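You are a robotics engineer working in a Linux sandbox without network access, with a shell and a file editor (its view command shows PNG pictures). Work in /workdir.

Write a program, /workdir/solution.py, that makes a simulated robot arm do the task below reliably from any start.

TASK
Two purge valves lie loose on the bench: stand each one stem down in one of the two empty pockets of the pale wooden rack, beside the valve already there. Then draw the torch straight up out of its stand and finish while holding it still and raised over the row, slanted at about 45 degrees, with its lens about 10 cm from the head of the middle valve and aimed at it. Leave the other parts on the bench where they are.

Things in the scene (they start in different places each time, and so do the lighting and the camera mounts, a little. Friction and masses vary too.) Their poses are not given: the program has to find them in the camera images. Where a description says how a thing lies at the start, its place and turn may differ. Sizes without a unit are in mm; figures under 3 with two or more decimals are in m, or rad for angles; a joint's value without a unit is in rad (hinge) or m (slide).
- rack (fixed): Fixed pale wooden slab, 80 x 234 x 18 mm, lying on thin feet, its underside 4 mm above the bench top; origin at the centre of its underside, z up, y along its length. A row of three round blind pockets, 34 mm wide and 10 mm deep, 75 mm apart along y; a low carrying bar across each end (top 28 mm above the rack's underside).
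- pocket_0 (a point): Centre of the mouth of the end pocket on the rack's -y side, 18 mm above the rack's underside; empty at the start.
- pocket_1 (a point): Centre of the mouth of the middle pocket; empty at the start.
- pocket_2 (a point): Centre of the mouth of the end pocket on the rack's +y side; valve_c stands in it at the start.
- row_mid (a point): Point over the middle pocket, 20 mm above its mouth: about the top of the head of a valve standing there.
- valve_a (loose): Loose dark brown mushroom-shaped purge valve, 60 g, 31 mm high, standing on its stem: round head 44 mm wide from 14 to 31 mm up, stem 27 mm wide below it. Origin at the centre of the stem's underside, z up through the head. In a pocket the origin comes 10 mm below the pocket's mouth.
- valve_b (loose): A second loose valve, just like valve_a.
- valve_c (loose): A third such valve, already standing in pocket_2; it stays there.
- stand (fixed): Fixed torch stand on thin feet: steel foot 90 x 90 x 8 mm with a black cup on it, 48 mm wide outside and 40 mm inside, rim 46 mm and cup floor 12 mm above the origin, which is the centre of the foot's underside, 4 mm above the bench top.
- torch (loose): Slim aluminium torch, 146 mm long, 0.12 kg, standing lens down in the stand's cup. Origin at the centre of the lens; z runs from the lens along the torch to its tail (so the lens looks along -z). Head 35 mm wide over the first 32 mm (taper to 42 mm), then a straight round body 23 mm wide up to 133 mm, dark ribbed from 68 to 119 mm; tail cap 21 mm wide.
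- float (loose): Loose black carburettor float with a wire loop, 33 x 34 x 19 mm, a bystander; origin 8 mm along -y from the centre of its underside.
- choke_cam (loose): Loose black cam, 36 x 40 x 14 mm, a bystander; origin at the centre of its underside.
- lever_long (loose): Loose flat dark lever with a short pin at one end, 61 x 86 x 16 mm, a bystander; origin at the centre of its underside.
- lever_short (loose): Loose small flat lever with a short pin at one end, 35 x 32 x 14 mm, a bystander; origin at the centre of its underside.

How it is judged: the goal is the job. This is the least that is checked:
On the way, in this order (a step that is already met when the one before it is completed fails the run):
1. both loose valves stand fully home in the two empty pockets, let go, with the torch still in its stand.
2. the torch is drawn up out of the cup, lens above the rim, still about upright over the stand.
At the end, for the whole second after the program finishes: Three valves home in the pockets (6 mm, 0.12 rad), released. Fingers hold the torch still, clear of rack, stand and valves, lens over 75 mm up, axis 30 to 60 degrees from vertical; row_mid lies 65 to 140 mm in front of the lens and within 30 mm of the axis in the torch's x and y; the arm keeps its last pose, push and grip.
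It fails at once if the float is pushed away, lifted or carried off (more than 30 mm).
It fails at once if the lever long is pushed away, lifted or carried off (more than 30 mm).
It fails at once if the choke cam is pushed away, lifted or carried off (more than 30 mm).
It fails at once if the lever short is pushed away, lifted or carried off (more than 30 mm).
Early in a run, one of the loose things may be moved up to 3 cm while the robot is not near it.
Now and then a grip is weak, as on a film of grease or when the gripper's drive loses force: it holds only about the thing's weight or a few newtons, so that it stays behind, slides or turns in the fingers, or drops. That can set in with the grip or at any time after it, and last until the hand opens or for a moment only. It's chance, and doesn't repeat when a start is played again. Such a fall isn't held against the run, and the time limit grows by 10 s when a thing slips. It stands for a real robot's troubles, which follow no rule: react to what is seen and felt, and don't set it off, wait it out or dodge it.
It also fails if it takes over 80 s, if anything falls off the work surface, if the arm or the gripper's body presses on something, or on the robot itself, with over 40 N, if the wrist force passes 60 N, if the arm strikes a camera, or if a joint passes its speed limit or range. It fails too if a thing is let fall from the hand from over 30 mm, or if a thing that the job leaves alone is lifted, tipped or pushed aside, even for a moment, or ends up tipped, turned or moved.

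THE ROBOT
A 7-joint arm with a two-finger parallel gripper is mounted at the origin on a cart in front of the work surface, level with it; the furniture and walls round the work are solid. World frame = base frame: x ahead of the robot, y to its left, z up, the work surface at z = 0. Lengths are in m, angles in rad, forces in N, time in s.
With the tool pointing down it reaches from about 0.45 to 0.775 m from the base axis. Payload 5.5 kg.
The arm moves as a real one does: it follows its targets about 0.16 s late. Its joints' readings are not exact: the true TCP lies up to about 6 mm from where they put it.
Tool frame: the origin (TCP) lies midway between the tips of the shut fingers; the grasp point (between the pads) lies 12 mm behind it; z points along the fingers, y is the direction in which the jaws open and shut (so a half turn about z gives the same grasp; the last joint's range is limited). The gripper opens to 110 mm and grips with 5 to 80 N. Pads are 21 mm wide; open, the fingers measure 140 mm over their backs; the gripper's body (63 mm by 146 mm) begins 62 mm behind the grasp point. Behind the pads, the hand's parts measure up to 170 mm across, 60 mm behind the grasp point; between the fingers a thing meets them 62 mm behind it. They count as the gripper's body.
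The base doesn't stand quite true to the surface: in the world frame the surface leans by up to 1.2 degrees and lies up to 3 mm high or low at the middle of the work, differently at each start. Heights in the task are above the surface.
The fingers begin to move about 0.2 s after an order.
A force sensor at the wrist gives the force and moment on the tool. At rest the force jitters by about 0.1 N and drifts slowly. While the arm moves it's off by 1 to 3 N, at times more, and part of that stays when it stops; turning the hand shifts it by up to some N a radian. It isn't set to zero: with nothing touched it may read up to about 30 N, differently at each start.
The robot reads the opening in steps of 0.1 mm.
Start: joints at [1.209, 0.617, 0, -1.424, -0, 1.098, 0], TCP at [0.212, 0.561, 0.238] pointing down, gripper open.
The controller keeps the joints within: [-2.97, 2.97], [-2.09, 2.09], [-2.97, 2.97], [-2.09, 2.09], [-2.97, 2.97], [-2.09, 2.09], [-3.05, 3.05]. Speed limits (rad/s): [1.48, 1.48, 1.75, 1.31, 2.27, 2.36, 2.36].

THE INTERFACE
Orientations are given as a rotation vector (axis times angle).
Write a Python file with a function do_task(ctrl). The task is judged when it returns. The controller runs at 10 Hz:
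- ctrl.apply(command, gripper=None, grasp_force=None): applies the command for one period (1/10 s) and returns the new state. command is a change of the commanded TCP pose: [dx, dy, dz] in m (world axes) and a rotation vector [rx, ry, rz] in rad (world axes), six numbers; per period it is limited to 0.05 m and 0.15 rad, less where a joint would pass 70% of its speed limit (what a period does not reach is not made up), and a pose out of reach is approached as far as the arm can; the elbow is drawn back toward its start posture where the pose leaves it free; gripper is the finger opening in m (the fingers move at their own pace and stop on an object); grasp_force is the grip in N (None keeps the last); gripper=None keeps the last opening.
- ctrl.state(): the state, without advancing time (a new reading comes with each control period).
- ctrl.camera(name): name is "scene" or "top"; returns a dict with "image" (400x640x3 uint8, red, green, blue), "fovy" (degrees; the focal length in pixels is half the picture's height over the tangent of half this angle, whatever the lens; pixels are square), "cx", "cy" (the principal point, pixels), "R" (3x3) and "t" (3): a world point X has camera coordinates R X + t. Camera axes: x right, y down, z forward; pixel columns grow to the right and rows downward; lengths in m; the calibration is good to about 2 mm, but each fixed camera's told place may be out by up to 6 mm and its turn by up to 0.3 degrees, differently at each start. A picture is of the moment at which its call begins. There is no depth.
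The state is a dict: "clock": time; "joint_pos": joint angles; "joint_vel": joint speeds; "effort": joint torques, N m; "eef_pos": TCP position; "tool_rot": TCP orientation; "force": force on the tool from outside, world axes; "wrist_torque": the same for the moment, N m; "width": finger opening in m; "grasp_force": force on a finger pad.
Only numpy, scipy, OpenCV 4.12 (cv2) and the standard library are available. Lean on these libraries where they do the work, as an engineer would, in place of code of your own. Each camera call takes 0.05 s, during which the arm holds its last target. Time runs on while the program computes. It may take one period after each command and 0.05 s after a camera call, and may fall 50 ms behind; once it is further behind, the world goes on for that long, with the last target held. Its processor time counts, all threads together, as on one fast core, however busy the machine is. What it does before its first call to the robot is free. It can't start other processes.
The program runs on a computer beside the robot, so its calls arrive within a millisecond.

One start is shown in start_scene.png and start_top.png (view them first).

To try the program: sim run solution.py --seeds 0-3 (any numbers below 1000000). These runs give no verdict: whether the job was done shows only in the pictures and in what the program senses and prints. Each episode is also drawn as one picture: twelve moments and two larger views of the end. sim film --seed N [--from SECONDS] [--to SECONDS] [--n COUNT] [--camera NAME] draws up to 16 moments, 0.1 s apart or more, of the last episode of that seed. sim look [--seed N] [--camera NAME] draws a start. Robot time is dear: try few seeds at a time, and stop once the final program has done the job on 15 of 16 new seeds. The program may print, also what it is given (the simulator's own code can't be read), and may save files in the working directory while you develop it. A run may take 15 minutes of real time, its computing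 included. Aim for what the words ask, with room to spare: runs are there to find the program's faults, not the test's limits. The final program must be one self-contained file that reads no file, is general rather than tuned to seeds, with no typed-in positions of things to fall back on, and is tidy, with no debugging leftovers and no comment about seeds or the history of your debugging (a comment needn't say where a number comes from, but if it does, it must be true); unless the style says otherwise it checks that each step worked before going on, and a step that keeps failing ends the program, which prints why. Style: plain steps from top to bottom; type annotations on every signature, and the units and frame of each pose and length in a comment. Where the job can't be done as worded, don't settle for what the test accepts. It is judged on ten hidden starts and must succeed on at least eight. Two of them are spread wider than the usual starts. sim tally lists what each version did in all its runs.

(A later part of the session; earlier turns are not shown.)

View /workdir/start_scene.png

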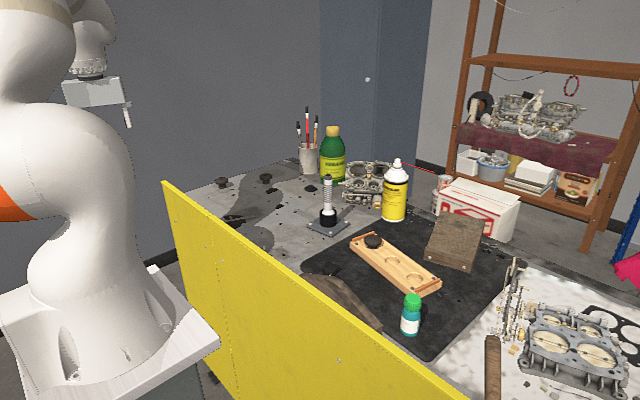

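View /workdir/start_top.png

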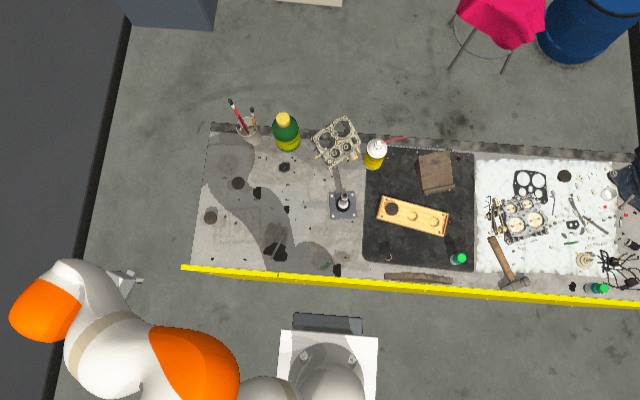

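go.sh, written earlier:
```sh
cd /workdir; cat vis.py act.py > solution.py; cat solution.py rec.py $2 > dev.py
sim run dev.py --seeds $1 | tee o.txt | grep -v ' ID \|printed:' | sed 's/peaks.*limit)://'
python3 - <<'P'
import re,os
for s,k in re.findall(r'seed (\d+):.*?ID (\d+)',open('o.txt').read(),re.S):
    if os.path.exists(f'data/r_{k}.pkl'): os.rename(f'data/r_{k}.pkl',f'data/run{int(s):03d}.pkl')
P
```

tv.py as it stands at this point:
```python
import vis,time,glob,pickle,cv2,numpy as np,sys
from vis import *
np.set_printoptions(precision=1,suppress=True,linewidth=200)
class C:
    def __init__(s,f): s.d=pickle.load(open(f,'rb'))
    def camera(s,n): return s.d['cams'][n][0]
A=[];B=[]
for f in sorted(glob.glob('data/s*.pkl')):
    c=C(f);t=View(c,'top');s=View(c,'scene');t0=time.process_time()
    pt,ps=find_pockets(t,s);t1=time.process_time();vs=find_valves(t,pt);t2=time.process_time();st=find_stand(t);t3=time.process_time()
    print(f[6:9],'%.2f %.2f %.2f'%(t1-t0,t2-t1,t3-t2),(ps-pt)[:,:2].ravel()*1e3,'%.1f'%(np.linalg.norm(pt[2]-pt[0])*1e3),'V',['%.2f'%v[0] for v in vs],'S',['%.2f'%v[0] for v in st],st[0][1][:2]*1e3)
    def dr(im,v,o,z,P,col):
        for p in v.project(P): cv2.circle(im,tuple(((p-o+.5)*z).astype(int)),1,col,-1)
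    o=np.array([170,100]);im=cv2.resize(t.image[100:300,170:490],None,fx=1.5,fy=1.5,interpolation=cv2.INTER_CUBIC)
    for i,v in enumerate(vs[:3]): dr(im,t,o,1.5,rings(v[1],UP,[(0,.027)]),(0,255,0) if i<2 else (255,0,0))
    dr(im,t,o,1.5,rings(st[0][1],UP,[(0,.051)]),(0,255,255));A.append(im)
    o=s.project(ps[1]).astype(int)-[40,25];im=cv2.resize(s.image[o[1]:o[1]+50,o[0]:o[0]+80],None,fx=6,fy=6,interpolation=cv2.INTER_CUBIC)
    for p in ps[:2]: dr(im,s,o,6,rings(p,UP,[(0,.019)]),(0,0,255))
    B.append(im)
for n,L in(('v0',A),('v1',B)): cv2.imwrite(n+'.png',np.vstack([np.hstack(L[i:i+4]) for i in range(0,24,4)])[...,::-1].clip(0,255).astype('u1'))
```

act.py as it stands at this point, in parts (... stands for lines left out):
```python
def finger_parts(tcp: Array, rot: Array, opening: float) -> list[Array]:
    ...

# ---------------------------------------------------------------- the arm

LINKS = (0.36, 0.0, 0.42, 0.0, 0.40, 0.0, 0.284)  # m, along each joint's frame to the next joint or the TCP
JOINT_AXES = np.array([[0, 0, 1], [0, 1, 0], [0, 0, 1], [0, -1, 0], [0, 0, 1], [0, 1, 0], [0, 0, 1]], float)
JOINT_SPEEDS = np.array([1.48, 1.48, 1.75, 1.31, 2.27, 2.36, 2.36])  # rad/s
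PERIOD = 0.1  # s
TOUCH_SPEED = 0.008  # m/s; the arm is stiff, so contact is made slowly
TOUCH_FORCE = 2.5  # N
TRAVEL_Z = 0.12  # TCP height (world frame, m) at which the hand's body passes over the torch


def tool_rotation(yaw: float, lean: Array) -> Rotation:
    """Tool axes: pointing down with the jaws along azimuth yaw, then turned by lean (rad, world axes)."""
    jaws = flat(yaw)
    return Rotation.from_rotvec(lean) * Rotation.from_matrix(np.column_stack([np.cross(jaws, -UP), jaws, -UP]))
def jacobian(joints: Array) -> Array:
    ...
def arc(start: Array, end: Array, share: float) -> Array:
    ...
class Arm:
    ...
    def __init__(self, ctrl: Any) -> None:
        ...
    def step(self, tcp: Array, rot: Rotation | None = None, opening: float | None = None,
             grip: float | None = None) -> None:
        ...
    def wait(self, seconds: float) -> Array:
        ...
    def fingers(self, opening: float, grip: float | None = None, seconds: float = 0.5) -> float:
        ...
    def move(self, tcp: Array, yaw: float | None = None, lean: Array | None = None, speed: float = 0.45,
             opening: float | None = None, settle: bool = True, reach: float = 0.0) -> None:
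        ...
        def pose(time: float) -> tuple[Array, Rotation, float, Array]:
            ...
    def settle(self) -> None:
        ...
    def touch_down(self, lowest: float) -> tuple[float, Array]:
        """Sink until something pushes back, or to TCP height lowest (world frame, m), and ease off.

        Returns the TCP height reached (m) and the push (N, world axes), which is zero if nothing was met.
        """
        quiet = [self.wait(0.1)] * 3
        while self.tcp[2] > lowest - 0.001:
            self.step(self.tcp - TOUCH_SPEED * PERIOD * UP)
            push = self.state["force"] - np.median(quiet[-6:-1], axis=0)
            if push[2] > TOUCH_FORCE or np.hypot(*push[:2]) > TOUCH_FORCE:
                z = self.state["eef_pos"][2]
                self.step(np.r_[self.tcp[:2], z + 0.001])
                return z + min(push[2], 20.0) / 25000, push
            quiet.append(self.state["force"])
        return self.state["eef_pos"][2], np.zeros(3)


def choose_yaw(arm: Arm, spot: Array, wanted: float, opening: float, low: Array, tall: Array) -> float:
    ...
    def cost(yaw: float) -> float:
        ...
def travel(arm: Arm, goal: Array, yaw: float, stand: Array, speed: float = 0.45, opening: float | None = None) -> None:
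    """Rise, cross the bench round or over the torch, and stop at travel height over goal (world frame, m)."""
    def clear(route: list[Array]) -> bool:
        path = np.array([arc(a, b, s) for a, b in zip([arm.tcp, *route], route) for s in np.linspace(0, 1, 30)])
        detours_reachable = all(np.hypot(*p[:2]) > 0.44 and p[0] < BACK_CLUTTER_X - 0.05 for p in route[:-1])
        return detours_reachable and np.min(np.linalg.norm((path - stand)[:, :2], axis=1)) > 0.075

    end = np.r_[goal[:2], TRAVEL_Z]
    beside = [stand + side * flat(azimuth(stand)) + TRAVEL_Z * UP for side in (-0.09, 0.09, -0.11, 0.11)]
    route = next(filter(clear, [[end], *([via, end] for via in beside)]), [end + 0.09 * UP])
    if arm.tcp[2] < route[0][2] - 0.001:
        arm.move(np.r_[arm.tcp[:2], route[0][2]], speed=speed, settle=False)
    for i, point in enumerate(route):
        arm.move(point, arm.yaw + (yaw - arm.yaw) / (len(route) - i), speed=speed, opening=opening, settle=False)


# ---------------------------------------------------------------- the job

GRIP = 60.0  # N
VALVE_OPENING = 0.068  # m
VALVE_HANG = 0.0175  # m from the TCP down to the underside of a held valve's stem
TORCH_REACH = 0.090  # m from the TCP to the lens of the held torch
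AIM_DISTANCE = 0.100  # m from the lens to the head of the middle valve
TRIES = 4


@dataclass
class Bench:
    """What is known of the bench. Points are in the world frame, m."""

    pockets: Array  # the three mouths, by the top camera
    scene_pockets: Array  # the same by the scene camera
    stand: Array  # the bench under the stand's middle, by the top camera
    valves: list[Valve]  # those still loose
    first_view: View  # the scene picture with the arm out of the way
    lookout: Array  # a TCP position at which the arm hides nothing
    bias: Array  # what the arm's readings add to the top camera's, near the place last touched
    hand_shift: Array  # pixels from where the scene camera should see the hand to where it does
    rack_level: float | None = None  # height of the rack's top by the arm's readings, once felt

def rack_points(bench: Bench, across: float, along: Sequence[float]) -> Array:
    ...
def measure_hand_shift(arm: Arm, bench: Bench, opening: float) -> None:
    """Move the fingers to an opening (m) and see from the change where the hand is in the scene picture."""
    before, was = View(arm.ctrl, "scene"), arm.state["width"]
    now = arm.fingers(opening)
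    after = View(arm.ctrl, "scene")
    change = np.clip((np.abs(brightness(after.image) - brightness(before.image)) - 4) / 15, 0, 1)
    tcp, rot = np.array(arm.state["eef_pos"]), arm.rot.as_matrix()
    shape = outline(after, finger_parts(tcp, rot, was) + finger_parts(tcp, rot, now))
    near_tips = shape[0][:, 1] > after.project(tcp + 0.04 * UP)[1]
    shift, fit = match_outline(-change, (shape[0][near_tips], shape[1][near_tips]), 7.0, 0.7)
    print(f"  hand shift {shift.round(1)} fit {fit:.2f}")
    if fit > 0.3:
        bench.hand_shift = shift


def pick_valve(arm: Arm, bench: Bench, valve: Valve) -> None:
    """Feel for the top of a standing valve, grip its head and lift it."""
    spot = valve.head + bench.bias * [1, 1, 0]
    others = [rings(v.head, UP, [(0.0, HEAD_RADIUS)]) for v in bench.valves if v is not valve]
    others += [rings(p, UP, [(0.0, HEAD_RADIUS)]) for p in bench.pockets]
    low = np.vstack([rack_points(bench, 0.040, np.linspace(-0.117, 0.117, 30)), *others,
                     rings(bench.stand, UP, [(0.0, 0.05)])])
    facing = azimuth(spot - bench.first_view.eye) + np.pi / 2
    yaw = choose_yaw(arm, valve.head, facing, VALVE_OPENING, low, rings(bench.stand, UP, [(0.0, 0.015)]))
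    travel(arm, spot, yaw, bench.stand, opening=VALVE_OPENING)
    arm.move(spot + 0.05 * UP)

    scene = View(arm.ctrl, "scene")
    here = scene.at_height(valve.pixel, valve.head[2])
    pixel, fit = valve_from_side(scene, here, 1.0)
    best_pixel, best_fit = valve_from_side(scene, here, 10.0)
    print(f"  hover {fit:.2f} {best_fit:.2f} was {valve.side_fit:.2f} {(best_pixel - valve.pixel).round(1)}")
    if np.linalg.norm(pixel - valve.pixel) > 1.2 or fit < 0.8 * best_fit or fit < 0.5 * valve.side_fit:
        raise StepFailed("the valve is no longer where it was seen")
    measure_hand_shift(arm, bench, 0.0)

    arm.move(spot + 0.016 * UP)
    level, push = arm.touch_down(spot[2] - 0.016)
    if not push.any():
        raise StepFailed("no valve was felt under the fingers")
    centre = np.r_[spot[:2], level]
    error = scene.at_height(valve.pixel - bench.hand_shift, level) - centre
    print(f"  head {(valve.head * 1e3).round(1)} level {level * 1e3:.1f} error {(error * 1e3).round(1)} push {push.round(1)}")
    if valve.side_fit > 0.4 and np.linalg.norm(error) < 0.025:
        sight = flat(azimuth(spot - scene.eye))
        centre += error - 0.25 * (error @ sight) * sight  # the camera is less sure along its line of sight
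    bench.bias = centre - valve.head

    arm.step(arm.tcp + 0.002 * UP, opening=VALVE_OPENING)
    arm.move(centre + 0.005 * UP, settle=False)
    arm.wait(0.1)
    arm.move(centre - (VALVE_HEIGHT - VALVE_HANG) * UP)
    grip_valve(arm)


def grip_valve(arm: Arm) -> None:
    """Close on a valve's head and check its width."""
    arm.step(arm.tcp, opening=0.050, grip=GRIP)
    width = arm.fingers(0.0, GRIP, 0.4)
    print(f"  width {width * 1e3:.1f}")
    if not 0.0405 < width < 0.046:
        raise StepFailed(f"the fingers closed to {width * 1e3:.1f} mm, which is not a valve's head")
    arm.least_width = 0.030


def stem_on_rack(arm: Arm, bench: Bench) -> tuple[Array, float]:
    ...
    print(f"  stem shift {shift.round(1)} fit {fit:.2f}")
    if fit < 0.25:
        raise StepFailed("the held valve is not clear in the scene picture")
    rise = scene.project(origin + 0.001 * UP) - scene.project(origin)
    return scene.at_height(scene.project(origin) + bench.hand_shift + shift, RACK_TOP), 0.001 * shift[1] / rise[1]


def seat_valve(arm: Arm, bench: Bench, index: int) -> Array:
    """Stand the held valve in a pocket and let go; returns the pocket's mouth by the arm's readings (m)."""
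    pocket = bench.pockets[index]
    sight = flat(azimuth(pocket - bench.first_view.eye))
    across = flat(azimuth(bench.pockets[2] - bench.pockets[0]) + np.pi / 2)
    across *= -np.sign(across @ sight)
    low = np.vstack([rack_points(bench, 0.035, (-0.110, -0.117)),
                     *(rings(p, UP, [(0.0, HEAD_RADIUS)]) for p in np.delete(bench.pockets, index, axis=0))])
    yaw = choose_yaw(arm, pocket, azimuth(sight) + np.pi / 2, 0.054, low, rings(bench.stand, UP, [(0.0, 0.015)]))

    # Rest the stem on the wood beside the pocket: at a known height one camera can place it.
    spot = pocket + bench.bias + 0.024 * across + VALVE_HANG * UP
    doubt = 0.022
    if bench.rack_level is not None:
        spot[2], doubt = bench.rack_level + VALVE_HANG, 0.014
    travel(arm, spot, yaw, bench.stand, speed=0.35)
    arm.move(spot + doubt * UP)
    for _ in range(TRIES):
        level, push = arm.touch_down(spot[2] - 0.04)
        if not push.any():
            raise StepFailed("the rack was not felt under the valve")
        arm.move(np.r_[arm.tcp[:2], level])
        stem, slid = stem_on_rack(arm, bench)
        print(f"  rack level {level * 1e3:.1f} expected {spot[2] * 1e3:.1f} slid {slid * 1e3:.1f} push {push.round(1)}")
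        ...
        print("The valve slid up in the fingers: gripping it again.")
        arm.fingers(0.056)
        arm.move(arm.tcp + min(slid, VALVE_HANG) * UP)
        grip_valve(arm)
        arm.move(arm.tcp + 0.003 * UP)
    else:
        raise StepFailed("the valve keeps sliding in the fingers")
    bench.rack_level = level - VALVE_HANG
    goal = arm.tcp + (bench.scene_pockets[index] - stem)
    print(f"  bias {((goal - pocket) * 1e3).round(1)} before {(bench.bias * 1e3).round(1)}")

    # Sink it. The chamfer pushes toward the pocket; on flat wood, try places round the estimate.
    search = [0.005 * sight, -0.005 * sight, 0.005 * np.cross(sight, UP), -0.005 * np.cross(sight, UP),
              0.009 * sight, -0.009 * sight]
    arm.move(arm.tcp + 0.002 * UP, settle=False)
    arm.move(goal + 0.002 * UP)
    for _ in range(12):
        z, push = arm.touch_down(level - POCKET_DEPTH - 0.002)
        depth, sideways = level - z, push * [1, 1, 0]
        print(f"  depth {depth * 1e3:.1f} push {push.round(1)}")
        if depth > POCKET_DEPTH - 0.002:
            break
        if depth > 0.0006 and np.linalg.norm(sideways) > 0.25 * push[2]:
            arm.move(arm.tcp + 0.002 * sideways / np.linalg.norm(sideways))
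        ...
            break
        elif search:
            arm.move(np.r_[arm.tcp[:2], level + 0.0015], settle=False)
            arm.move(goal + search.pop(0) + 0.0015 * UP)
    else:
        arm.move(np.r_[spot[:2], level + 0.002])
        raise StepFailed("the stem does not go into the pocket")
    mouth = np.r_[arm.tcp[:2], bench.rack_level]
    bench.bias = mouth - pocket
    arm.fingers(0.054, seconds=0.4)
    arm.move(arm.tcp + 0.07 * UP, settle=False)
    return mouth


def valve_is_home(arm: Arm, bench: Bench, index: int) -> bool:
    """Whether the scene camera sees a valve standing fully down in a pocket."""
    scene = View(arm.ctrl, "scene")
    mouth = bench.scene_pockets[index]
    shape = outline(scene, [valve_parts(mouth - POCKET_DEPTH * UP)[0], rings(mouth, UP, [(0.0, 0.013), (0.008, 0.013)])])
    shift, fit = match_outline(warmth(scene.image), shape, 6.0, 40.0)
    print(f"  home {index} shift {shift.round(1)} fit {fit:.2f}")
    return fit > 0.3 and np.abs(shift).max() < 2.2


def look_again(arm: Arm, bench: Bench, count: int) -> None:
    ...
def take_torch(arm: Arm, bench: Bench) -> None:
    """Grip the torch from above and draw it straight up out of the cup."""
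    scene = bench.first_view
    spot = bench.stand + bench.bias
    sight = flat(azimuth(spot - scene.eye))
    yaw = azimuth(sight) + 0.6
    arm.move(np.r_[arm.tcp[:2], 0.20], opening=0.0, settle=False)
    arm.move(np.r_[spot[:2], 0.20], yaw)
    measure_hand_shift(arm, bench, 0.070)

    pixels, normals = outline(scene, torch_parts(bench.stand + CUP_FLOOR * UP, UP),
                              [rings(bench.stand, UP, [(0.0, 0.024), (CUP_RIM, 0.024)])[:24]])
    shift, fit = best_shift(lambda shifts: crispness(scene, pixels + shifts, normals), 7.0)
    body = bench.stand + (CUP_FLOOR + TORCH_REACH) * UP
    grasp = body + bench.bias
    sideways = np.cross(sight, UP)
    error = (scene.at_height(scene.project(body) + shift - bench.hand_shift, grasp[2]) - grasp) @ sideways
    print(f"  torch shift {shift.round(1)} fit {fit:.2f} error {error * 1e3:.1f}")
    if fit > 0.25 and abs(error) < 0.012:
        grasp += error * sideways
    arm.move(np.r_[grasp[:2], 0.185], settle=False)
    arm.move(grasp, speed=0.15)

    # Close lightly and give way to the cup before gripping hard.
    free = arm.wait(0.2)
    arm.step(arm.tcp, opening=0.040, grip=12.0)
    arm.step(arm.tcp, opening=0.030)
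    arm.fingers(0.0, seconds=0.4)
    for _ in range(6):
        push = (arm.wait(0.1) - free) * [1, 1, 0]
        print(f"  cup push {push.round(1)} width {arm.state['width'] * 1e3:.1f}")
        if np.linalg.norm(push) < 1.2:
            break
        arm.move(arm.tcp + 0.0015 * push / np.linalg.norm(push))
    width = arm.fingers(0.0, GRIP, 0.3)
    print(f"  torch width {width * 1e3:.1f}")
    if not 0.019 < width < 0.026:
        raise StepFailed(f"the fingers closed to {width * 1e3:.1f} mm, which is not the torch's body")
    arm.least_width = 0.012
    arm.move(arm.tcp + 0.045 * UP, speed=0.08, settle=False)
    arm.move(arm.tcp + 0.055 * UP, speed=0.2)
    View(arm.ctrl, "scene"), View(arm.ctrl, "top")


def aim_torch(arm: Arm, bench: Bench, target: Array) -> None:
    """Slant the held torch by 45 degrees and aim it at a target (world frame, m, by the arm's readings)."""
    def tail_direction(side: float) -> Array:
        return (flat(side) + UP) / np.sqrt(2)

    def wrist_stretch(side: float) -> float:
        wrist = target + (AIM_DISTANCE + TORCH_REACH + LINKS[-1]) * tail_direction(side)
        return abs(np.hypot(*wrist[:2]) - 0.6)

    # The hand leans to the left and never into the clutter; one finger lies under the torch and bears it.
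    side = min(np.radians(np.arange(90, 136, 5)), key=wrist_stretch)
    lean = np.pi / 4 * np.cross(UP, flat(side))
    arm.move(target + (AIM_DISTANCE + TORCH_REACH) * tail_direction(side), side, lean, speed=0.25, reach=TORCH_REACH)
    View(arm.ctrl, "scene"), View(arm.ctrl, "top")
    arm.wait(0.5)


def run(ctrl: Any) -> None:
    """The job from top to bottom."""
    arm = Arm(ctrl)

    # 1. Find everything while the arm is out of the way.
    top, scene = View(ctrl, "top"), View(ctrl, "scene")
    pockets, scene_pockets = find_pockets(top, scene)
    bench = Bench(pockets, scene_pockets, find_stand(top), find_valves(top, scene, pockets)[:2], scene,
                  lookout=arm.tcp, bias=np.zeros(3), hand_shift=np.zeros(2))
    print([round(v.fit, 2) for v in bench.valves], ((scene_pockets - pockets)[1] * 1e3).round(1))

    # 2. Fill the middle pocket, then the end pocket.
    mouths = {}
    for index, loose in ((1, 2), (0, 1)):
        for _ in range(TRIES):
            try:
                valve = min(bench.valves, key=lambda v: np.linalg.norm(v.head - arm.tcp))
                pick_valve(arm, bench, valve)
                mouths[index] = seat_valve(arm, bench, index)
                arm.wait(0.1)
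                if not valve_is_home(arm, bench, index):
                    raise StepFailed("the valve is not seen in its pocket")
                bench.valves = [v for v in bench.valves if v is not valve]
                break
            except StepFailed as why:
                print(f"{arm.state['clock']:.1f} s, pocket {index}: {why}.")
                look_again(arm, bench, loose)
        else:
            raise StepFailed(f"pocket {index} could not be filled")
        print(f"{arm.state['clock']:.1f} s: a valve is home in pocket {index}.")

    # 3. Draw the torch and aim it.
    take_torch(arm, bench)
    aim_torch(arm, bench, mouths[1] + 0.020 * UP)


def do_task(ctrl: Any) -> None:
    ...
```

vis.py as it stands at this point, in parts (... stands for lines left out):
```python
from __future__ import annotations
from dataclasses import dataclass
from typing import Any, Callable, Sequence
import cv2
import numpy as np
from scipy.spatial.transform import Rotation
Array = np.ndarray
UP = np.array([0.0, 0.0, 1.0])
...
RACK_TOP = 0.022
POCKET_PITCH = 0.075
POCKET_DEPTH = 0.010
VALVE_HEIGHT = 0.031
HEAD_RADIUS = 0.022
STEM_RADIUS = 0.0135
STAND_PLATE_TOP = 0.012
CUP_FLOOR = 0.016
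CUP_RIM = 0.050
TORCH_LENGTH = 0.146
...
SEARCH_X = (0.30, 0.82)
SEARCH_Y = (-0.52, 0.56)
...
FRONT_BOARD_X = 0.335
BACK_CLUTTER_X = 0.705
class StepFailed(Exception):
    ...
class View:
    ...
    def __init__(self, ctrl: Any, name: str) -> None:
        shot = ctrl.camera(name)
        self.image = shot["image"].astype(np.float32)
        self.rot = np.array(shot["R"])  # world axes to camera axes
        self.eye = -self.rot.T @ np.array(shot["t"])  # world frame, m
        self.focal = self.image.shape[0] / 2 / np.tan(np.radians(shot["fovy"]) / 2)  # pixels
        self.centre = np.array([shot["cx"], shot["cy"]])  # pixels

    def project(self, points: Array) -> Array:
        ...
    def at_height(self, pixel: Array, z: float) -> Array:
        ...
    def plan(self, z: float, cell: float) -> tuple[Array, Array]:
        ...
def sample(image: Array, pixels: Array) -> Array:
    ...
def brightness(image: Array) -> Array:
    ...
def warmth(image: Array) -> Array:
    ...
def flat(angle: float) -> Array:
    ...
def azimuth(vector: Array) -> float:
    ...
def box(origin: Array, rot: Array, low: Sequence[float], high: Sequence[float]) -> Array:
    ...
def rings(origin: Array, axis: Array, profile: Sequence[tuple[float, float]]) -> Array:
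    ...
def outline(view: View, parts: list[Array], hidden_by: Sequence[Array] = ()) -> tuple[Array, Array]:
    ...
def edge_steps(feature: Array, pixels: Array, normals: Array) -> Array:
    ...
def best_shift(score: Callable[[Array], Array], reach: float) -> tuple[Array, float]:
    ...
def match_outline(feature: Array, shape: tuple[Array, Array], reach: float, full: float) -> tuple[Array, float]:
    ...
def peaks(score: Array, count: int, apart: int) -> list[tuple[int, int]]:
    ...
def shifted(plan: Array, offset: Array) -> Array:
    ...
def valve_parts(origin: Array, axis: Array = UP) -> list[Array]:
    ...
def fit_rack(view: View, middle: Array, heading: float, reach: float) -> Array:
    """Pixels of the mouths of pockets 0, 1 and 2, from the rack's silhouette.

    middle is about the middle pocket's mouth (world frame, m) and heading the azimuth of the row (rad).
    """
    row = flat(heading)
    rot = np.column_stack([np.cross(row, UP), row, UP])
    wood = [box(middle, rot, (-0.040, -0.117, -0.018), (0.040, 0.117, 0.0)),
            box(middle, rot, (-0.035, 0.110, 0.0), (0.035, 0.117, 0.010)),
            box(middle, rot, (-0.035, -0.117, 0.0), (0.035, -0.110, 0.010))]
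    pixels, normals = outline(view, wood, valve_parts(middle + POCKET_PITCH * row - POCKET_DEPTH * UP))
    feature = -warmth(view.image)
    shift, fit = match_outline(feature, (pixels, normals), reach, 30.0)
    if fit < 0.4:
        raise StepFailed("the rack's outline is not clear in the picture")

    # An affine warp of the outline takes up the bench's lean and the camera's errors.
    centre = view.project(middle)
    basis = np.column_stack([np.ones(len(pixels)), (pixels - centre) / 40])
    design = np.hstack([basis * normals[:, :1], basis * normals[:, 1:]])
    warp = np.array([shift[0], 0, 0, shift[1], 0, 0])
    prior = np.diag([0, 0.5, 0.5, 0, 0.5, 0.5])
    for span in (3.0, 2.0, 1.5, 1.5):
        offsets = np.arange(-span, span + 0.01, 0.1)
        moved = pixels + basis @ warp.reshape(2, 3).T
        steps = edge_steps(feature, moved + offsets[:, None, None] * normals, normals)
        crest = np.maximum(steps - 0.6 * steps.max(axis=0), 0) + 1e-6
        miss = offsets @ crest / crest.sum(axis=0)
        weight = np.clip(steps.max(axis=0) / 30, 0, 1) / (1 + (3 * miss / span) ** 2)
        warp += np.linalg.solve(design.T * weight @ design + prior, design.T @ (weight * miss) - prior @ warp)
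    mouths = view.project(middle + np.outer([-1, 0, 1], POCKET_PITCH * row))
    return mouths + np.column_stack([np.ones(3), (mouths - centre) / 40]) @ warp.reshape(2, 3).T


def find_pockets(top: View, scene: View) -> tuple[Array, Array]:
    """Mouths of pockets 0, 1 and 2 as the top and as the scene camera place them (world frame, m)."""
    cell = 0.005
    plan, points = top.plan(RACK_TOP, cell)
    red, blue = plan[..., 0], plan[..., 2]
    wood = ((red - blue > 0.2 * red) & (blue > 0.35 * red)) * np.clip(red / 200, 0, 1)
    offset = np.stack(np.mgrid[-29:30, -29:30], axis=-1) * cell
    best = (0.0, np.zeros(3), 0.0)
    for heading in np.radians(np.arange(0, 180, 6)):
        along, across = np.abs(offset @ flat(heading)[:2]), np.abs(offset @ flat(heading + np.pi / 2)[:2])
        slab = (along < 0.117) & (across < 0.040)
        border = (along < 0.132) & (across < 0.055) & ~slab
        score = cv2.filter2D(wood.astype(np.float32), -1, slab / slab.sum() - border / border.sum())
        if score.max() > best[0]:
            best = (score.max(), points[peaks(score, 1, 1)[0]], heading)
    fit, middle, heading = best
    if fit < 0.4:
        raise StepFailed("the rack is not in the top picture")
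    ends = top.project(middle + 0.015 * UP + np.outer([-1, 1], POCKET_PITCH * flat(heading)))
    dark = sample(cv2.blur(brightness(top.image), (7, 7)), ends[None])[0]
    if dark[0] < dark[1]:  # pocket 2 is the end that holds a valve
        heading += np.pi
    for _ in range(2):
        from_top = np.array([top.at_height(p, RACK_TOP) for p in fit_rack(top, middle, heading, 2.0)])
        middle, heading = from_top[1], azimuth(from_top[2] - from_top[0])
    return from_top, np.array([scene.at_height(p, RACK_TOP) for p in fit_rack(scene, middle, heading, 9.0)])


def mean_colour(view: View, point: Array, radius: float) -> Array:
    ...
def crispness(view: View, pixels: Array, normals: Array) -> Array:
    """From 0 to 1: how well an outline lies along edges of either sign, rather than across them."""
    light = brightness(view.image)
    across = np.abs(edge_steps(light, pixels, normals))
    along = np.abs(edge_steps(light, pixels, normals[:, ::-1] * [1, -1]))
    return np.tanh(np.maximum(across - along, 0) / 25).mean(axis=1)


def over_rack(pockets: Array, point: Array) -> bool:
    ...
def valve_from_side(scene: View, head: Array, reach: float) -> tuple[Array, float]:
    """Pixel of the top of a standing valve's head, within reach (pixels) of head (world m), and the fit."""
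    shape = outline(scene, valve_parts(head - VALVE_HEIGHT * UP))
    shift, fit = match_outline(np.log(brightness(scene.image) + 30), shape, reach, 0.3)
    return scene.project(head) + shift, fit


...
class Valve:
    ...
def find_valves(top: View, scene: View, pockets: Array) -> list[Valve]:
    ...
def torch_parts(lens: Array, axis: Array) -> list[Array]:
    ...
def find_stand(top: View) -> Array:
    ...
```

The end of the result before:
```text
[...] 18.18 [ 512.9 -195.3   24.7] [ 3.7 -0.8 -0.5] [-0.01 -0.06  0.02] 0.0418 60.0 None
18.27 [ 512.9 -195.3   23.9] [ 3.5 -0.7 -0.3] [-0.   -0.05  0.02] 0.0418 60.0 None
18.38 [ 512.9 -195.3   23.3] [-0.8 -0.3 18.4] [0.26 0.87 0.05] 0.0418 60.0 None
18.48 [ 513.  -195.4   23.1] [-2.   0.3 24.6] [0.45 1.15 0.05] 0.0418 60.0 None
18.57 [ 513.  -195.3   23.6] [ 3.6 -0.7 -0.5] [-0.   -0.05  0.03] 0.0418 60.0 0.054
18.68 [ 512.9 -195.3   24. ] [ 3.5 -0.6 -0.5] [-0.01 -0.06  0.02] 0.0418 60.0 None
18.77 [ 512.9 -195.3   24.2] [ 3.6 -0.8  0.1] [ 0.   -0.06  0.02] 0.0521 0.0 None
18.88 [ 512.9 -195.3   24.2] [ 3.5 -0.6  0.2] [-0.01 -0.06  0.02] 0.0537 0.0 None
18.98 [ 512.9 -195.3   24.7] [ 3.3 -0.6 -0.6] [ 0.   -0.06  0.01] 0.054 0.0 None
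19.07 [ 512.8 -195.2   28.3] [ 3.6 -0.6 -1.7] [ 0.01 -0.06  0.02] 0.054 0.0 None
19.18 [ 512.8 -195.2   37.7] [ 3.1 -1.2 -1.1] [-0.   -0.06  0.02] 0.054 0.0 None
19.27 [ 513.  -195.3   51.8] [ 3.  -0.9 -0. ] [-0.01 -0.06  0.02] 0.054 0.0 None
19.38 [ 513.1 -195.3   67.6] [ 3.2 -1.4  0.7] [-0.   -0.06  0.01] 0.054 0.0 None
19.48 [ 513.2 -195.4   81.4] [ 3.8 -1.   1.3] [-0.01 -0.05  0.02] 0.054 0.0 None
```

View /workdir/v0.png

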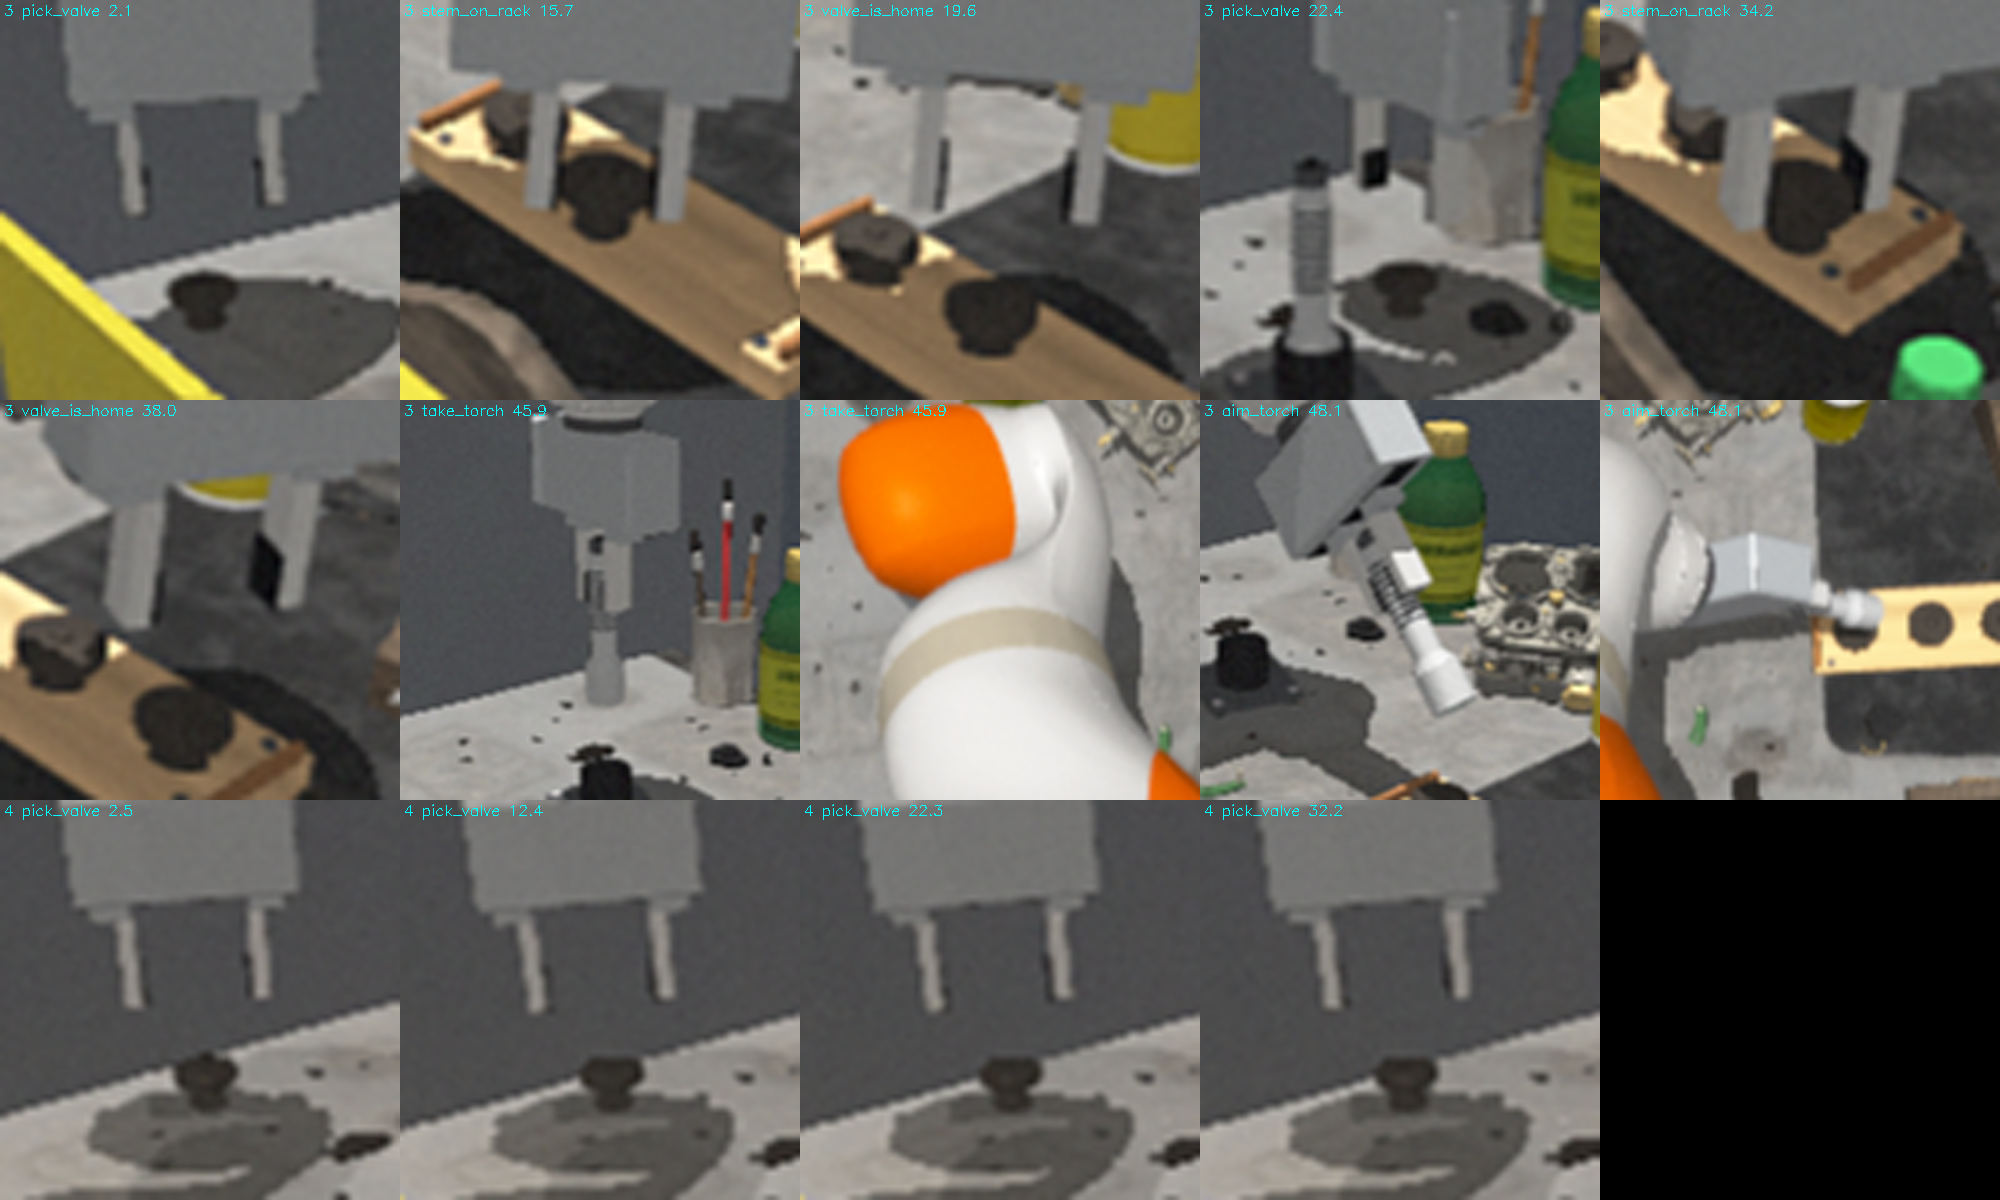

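```bash
cd /workdir; cat > fitv.py <<'E'
from vis import *
import glob,pickle
from scipy.optimize import minimize
class C:
    def __init__(s,f): s.d=pickle.load(open(f,'rb'))
    def camera(s,n): return s.d['cams'][n][0]
D=[];acc=[];acc2=[]
for f in sorted(glob.glob('data/s*.pkl')):
    c=C(f);t=View(c,'top');s=View(c,'scene');pt,ps=find_pockets(t,s);vs=find_valves(t,s,pt)[:2]
    def patch(o):
        r=np.cross(flat(azimuth(o-s.eye)),UP);a,b=np.meshgrid(np.arange(-.04,.04,.0002),np.arange(.055,-.025,-.0002))
        return sample(s.image,s.project(o+a[...,None]*r+b[...,None]*UP))
    def draw(im,o,parts):
        r=np.cross(flat(azimuth(o-s.eye)),UP);n=flat(azimuth(o-s.eye))
        for p in outline(s,parts)[0]:
            X=s.at_height(p,0);d=X-s.eye;X=s.eye+d*((o-s.eye)@n)/(d@n)
            cv2.circle(im,(int(((X-o)@r+.04)/.0002),int((.055-(X-o)[2])/.0002)),1,(0,255,255),-1)
        return im
    if ps[2][1]<0: o=ps[2]-.01*UP;acc.append(patch(o));l1=(o,s,draw(acc[-1]*0,o,valve_parts(o)))
    for v in vs:
        o=s.at_height(v.pixel,.031)-.031*UP;acc2.append(patch(o));l2=draw(acc2[-1]*0,o,valve_parts(o))
cv2.imwrite('v0.png',cv2.resize(np.hstack([np.maximum(np.mean(acc,0),l1[2]),np.maximum(np.mean(acc2,0)*1.4,l2)]),None,fx=2,fy=2)[...,::-1].clip(0,255).astype('u1'))
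E
python3 fitv.py
```

View /workdir/v0.png

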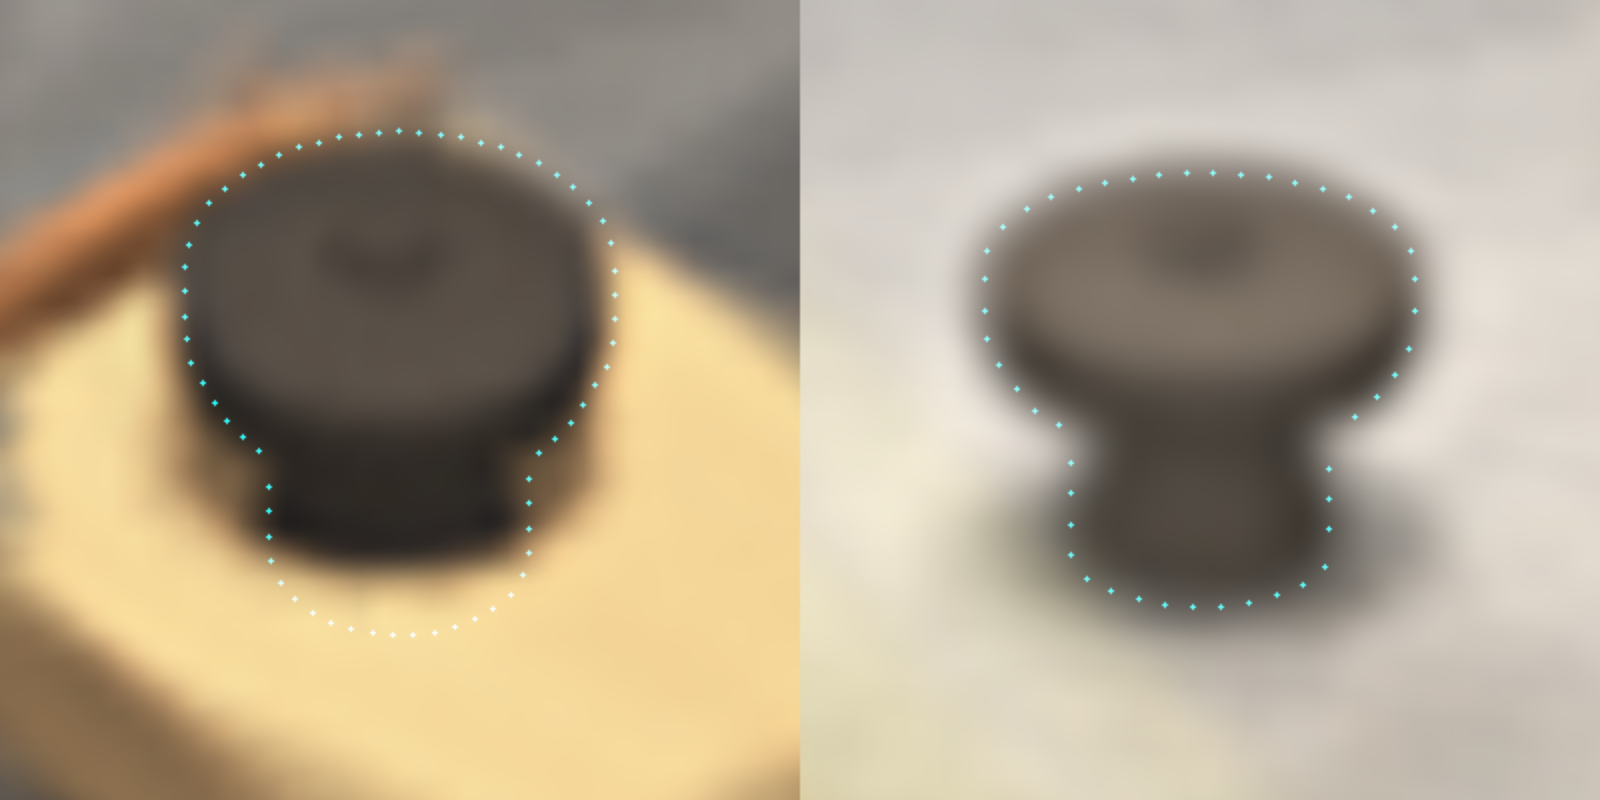

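```bash
cd /workdir; python3 - <<'E'
s=open('act.py').read()
def rep(a,b):
    global s
    assert s.count(a)==1,a
    s=s.replace(a,b)
rep("TOUCH_SPEED = 0.008","TOUCH_SPEED = 0.007")
rep("""                self.step(np.r_[self.tcp[:2], z + 0.001])
                return z + min(push[2], 20.0) / 25000, push""","""                self.step(np.r_[self.tcp[:2], z + 0.003])
                self.step(np.r_[self.tcp[:2], z + 0.001])
                return z + push[2] / STIFFNESS, push""")
rep("TRAVEL_Z =","STIFFNESS = 40000.0  # N/m, roughly, of the arm against the bench\nTRAVEL_Z =")
rep("    bias: Array  # what the arm's readings add to the top camera's, near the place last touched\n","    felt: list[tuple[Array, Array]]  # points that were touched: by the top camera, and by the arm's readings\n")
rep('''    rack_level: float | None = None  # height of the rack's top by the arm's readings, once felt
''','''
    def for_arm(self, point: Array) -> tuple[Array, float]:
        """Where the arm's readings should put a point of the top camera, and how far its height may be out (m)."""
        if not self.felt:
            return point, 0.018
        seen, felt = min(reversed(self.felt), key=lambda pair: np.linalg.norm(pair[0] - point))
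        return point + felt - seen, 0.004 + 0.025 * np.linalg.norm(seen - point)
''')
rep("    spot = valve.head + bench.bias * [1, 1, 0]\n","    spot, doubt = bench.for_arm(valve.head)\n")
rep("""    arm.move(spot + 0.016 * UP)
    level, push = arm.touch_down(spot[2] - 0.016)""","""    arm.move(spot + doubt * UP)
    level, push = arm.touch_down(spot[2] - doubt - 0.003)""")
rep("    bench.bias = centre - valve.head\n","    bench.felt.append((valve.head, centre))\n")
rep("0.0405 < width","0.0385 < width")
rep("""    spot = pocket + bench.bias + 0.024 * across + VALVE_HANG * UP
    doubt = 0.022
    if bench.rack_level is not None:
        spot[2], doubt = bench.rack_level + VALVE_HANG, 0.014
""","""    spot, doubt = bench.for_arm(pocket + 0.024 * across + VALVE_HANG * UP)
""")
rep("    arm.move(spot + doubt * UP)\n    for _","    arm.move(spot + (doubt + 0.007) * UP)  # the valve may have slid down a little\n    for _")
rep("    bench.rack_level = level - VALVE_HANG\n","")
rep("""    print(f"  bias {((goal - pocket) * 1e3).round(1)} before {(bench.bias * 1e3).round(1)}")""","""    print(f"  correction {((goal - bench.for_arm(pocket)[0]) * 1e3).round(1)} yaw {np.degrees(yaw):.0f}")""")
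rep("level - POCKET_DEPTH - 0.002)","level - POCKET_DEPTH + 0.0012)")
rep("""    mouth = np.r_[arm.tcp[:2], bench.rack_level]
    bench.bias = mouth - pocket
""","""    bench.felt.append((pocket, np.r_[arm.tcp[:2], level - VALVE_HANG]))
""")
rep("    return mouth\n","")
rep('''index: int) -> Array:
    """Stand the held valve in a pocket and let go; returns the pocket's mouth by the arm's readings (m)."""''','''index: int) -> None:
    """Stand the held valve in a pocket and let go."""''')
rep("""    shape = outline(scene, [valve_parts(mouth - POCKET_DEPTH * UP)[0], rings(mouth, UP, [(0.0, 0.013), (0.008, 0.013)])])""","""    stem_above_rim = rings(mouth, UP, [(-0.0035, 0.013), (0.008, 0.013)])
    shape = outline(scene, [valve_parts(mouth - POCKET_DEPTH * UP)[0], stem_above_rim])""")
rep("    spot = bench.stand + bench.bias\n","    spot, _ = bench.for_arm(bench.stand)\n")
rep("    grasp = body + bench.bias\n","    grasp = spot + (CUP_FLOOR + TORCH_REACH) * UP\n")
rep("""    pixels, normals = outline(scene, torch_parts(bench.stand + CUP_FLOOR * UP, UP),
                              [rings(bench.stand, UP, [(0.0, 0.024), (CUP_RIM, 0.024)])[:24]])""","""    pixels, normals = outline(scene, torch_parts(bench.stand + CUP_FLOOR * UP, UP),
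                              [rings(bench.stand, UP, [(0.0, 0.024), (CUP_RIM, 0.024)])])""")
rep("""    arm.move(arm.tcp + 0.045 * UP, speed=0.08, settle=False)
    arm.move(arm.tcp + 0.055 * UP, speed=0.2)
    View(arm.ctrl, "scene"), View(arm.ctrl, "top")
""",'''    arm.move(arm.tcp + 0.07 * UP, speed=0.1)
    torch_in_hand(arm, bench, ("scene",), 0.0)
    arm.move(arm.tcp + 0.03 * UP, settle=False)


def torch_in_hand(arm: Arm, bench: Bench, cameras: Sequence[str], most_turn: float) -> tuple[float, float]:
    """How far the held torch has slid out of the fingers (m) and turned about the jaws' axis (rad)."""
    slides = np.arange(-0.014, 0.050, 0.002)
    turns = np.arange(-most_turn, most_turn + 1e-6, 0.05)
    tcp, rot = np.array(arm.state["eef_pos"]), arm.rot.as_matrix()
    pads = tcp - 0.012 * rot[:, 2]
    score = np.zeros((len(turns), len(slides)))
    for name in cameras:
        view = View(arm.ctrl, name)
        shift = bench.hand_shift if name == "scene" else view.project(2 * tcp - bench.for_arm(tcp)[0]) - view.project(tcp)
        for i, turn in enumerate(turns):
            axis = Rotation.from_rotvec(turn * rot[:, 1]).apply(-rot[:, 2])
            lens = pads - (TORCH_REACH + 0.012) * axis
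            pixels, normals = outline(view, torch_parts(lens, axis), [rings(lens, axis, [(0.075, 0.02), (0.16, 0.02)])])
            moves = view.project(lens - np.outer(slides, axis)) - view.project(lens)
            aside = moves[-1, ::-1] * [1, -1] / np.linalg.norm(moves[-1])
            moves = shift + moves[:, None] + np.outer(np.arange(-1.5, 1.6, 0.5), aside)
            score[i] += crispness(view, pixels + moves.reshape(-1, 1, 2), normals).reshape(len(slides), -1).max(axis=1)
    i, j = peaks(score, 1, 1)[0]
    print(f"  in hand slide {slides[j] * 1e3:.0f} turn {turns[i]:.2f} fit {score[i, j] / len(cameras):.2f}")
    return slides[j], turns[i]
''')
rep("""    View(arm.ctrl, "scene"), View(arm.ctrl, "top")
    arm.wait(0.5)""","""    torch_in_hand(arm, bench, ("scene", "top"), 0.6)
    arm.wait(0.5)
    torch_in_hand(arm, bench, ("scene", "top"), 0.6)""")
rep("bias=np.zeros(3),","felt=[],")
rep("    mouths = {}\n","");rep("mouths[index] = seat","seat");rep("mouths[1] +","bench.for_arm(pockets[1])[0] +")
open('act.py','w').write(s)
s=open('vis.py').read()
rep("""        self.rot = np.array""","""        self.light = brightness(self.image)
        self.rot = np.array""")
rep("    light = brightness(view.image)\n    across = np.abs(edge_steps(light,","    across = np.abs(edge_steps(view.light,")
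rep("edge_steps(light, pixels, normals[","edge_steps(view.light, pixels, normals[")
s=s.replace("brightness(scene.image)","scene.light").replace("brightness(top.image)","top.light")
open('vis.py','w').write(s)
E
sed -i 's/brightness(after.image) - brightness(before.image)/after.light - before.light/' act.py
bash go.sh 0,4,15,19 2>&1 | grep -v drawn
```

```text
seed 0: ran (51.53 s, 0.33 s of it while the program computed)
   {'wrist_N': 46.77, 'joint_speed': 0.55}
    [0.68, 0.63] [ 5.2 13.6  0. ]
      hover 0.93 0.93 was 0.88 [ 0.1 -0.6]
      hand shift [ 1.9 -2.5] fit 0.69
      head [522.4 384.7  31. ] level 35.9 error [-15.1  -3.6  -0. ] push [-2.2 -2.  13.6]
      width 40.1
      stem shift [-0.6 -0.5] fit 0.82
      rack level 42.9 expected 44.4 slid 1.7 push [-8.3 -2.8 39.6]
      correction [ 1.9 -5.4 16. ] yaw 150
      depth 8.8 push [0. 0. 0.]
      home 1 shift [0.1 0.6] fit 0.82
    17.5 s: a valve is home in pocket 1.
      hover 0.60 0.79 was 0.79 [ 0.9 -2.9]
    19.3 s, pocket 0: the valve is no longer where it was seen.
      hover 0.81 0.81 was 0.76 [0.  0.1]
      hand shift [ 1.3 -2.2] fit 0.77
      head [405.7 259.   31. ] level 35.0 error [5.1 7.9 0. ] push [-1.6 -1.1 10.4]
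      width 41.5
      stem shift [1.8 0.1] fit 0.55
      rack level 45.1 expected 42.9 slid -0.3 push [-3.2  1.3 23.7]
      correction [-3.4  3.9 19.7] yaw 147
      depth 2.3 push [1.1 2.4 6.5]
      depth 3.6 push [1.5 2.4 6.3]
      depth 8.8 push [0. 0. 0.]
      home 0 shift [1.  0.7] fit 0.81
    38.4 s: a valve is home in pocket 0.
      hand shift [ 2.2 -1.1] fit 0.70
      torch shift [-0.1  4.3] fit 0.61 error 4.4
      cup push [0.5 2.4 0. ] width 24.4
      cup push [-0.1  0.5 -0. ] width 24.1
      torch width 23.0
      in hand slide 4 turn -0.00 fit 0.75
      in hand slide 2 turn 0.00 fit 0.78
      in hand slide 2 turn 0.00 fit 0.78
seed 4: ran (47.26 s, 0.41 s of it while the program computed)
   {'wrist_N': 23.48, 'joint_speed': 0.57}
    [0.91, 0.79] [3.3 4.2 0. ]
      hover 0.87 0.87 was 0.70 [0.1 0. ]
      hand shift [-0.5 -1.1] fit 0.67
      head [553.6 410.3  31. ] level 30.7 error [-2.8 -1.3  0. ] push [-0.4 -0.5  7.3]
      width 40.2
      stem shift [ 1.2 -0.3] fit 0.81
      rack level 40.0 expected 39.2 slid 1.0 push [-3.8  0.4 19.3]
      correction [-2.2 -1.1 18.3] yaw 110
      depth 8.9 push [0. 0. 0.]
      home 1 shift [0.1 0.6] fit 0.65
    18.8 s: a valve is home in pocket 1.
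      hover 0.91 0.91 was 0.90 [ 0.1 -0.4]
      hand shift [-0.5 -0.3] fit 0.66
      head [626.8 245.9  31. ] level 30.6 error [ 4.6  4.1 -0. ] push [-0.7 -0.5  3.1]
      width 42.0
      stem shift [-0.8 -0.4] fit 0.80
      rack level 40.3 expected 40.0 slid 1.3 push [-0.8 -0.8  8.4]
      correction [ 7.5 -0.3 17.8] yaw 179
      depth 8.9 push [0. 0. 0.]
      home 0 shift [-0.1  0.6] fit 0.61
    34.7 s: a valve is home in pocket 0.
      hand shift [-0.4 -0.2] fit 0.74
      torch shift [ 5.6 -5.3] fit 0.39 error 9.7
      cup push [1.2 2.7 0. ] width 25.1
      cup push [ 0.5  0.4 -0. ] width 24.9
      torch width 23.6
      in hand slide 8 turn -0.00 fit 0.50
      in hand slide -4 turn 0.15 fit 0.65
      in hand slide -2 turn 0.05 fit 0.67
seed 15: ran (50.51 s, 0.31 s of it while the program computed)
   {'wrist_N': 19.41, 'joint_speed': 0.54}
    [0.91, 0.9] [ 3.8 -6.1  0. ]
      hover 0.28 0.81 was 0.96 [0.7 3.3]
    2.4 s, pocket 1: the valve is no longer where it was seen.
      hover 0.93 0.93 was 0.95 [ 0.1 -0. ]
      hand shift [ 2.1 -1. ] fit 0.67
      head [470.5 304.6  31. ] level 30.9 error [-3.2 -5.3  0. ] push [-2.3 -0.6 13.1]
      width 41.5
      stem shift [-0. -0.] fit 0.80
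      rack level 38.1 expected 39.4 slid 0.0 push [-2.  -0.8 16. ]
      correction [-1.9 -2.  16.1] yaw 143
      depth 8.9 push [0. 0. 0.]
      home 1 shift [0.2 0.5] fit 0.72
    22.0 s: a valve is home in pocket 1.
      hover 0.94 0.94 was 0.97 [ 0.  -0.2]
      hand shift [ 2.4 -1.4] fit 0.70
      head [564.4 374.1  31. ] level 32.0 error [-3.2 -3.2  0. ] push [-0.5 -0.3  5.1]
      width 42.0
      stem shift [ 0.2 -0.2] fit 0.78
      rack level 37.7 expected 38.1 slid 0.7 push [-1.5 -0.3 10.4]
      correction [-4.7 -4.  17.2] yaw 143
      depth 8.9 push [0. 0. 0.]
      home 0 shift [-0.1  0.7] fit 0.75
    37.1 s: a valve is home in pocket 0.
      hand shift [2.2 0.8] fit 0.61
      torch shift [2.9 6.5] fit 0.54 error -0.4
      cup push [1.  2.5 0. ] width 25.1
      cup push [ 0.3  0.8 -0. ] width 24.9
      torch width 23.8
      in hand slide 0 turn -0.00 fit 0.74
      in hand slide 2 turn 0.05 fit 0.55
      in hand slide 2 turn 0.00 fit 0.58
seed 19: ran (55.63 s, 0.33 s of it while the program computed)
   {'wrist_N': 25.08, 'joint_speed': 0.57}
    [0.85, 0.59] [-15.5 -12.1   0. ]
      hover 0.86 0.86 was 0.95 [-0.  -0.4]
      hand shift [-1.   0.4] fit 0.71
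      head [432.  357.2  31. ] level 31.4 error [-8.9 -9.3 -0. ] push [-0.6 -0.   7.6]
      width 41.9
      stem shift [-0.2  0.2] fit 0.83
      rack level 35.6 expected 39.9 slid -0.6 push [-4.2  0.9 19.3]
      correction [ 0.1 -1.8 13.2] yaw 133
      depth 8.9 push [0. 0. 0.]
      home 1 shift [-0.4  0.7] fit 0.76
    21.0 s: a valve is home in pocket 1.
      hover -0.10 0.62 was 0.47 [-8.3  2.5]
    24.0 s, pocket 0: the valve is no longer where it was seen.
      hover 0.55 0.55 was 0.70 [ 0.3 -0.4]
      hand shift [-0.8  0.2] fit 0.61
      head [526.3 364.3  31. ] level 32.3 error [-5.3 -2.7  0. ] push [-2.6 -1.1 13. ]
      width 41.4
      stem shift [-1.  -0.7] fit 0.78
      rack level 34.5 expected 35.6 slid 1.9 push [-3.   0.  11.9]
      correction [-1.5 -3.2 16.5] yaw 140
      depth 8.9 push [0. 0. 0.]
      home 0 shift [-0.4  0.9] fit 0.79
    43.5 s: a valve is home in pocket 0.
      hand shift [-1.1  0.5] fit 0.76
      torch shift [-2.6  2.3] fit 0.55 error -1.3
      cup push [-0.   0.2  0. ] width 22.8
      torch width 22.1
      in hand slide 4 turn -0.00 fit 0.54
      in hand slide 2 turn 0.00 fit 0.58
      in hand slide 0 turn -0.10 fit 0.58
4 run
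```

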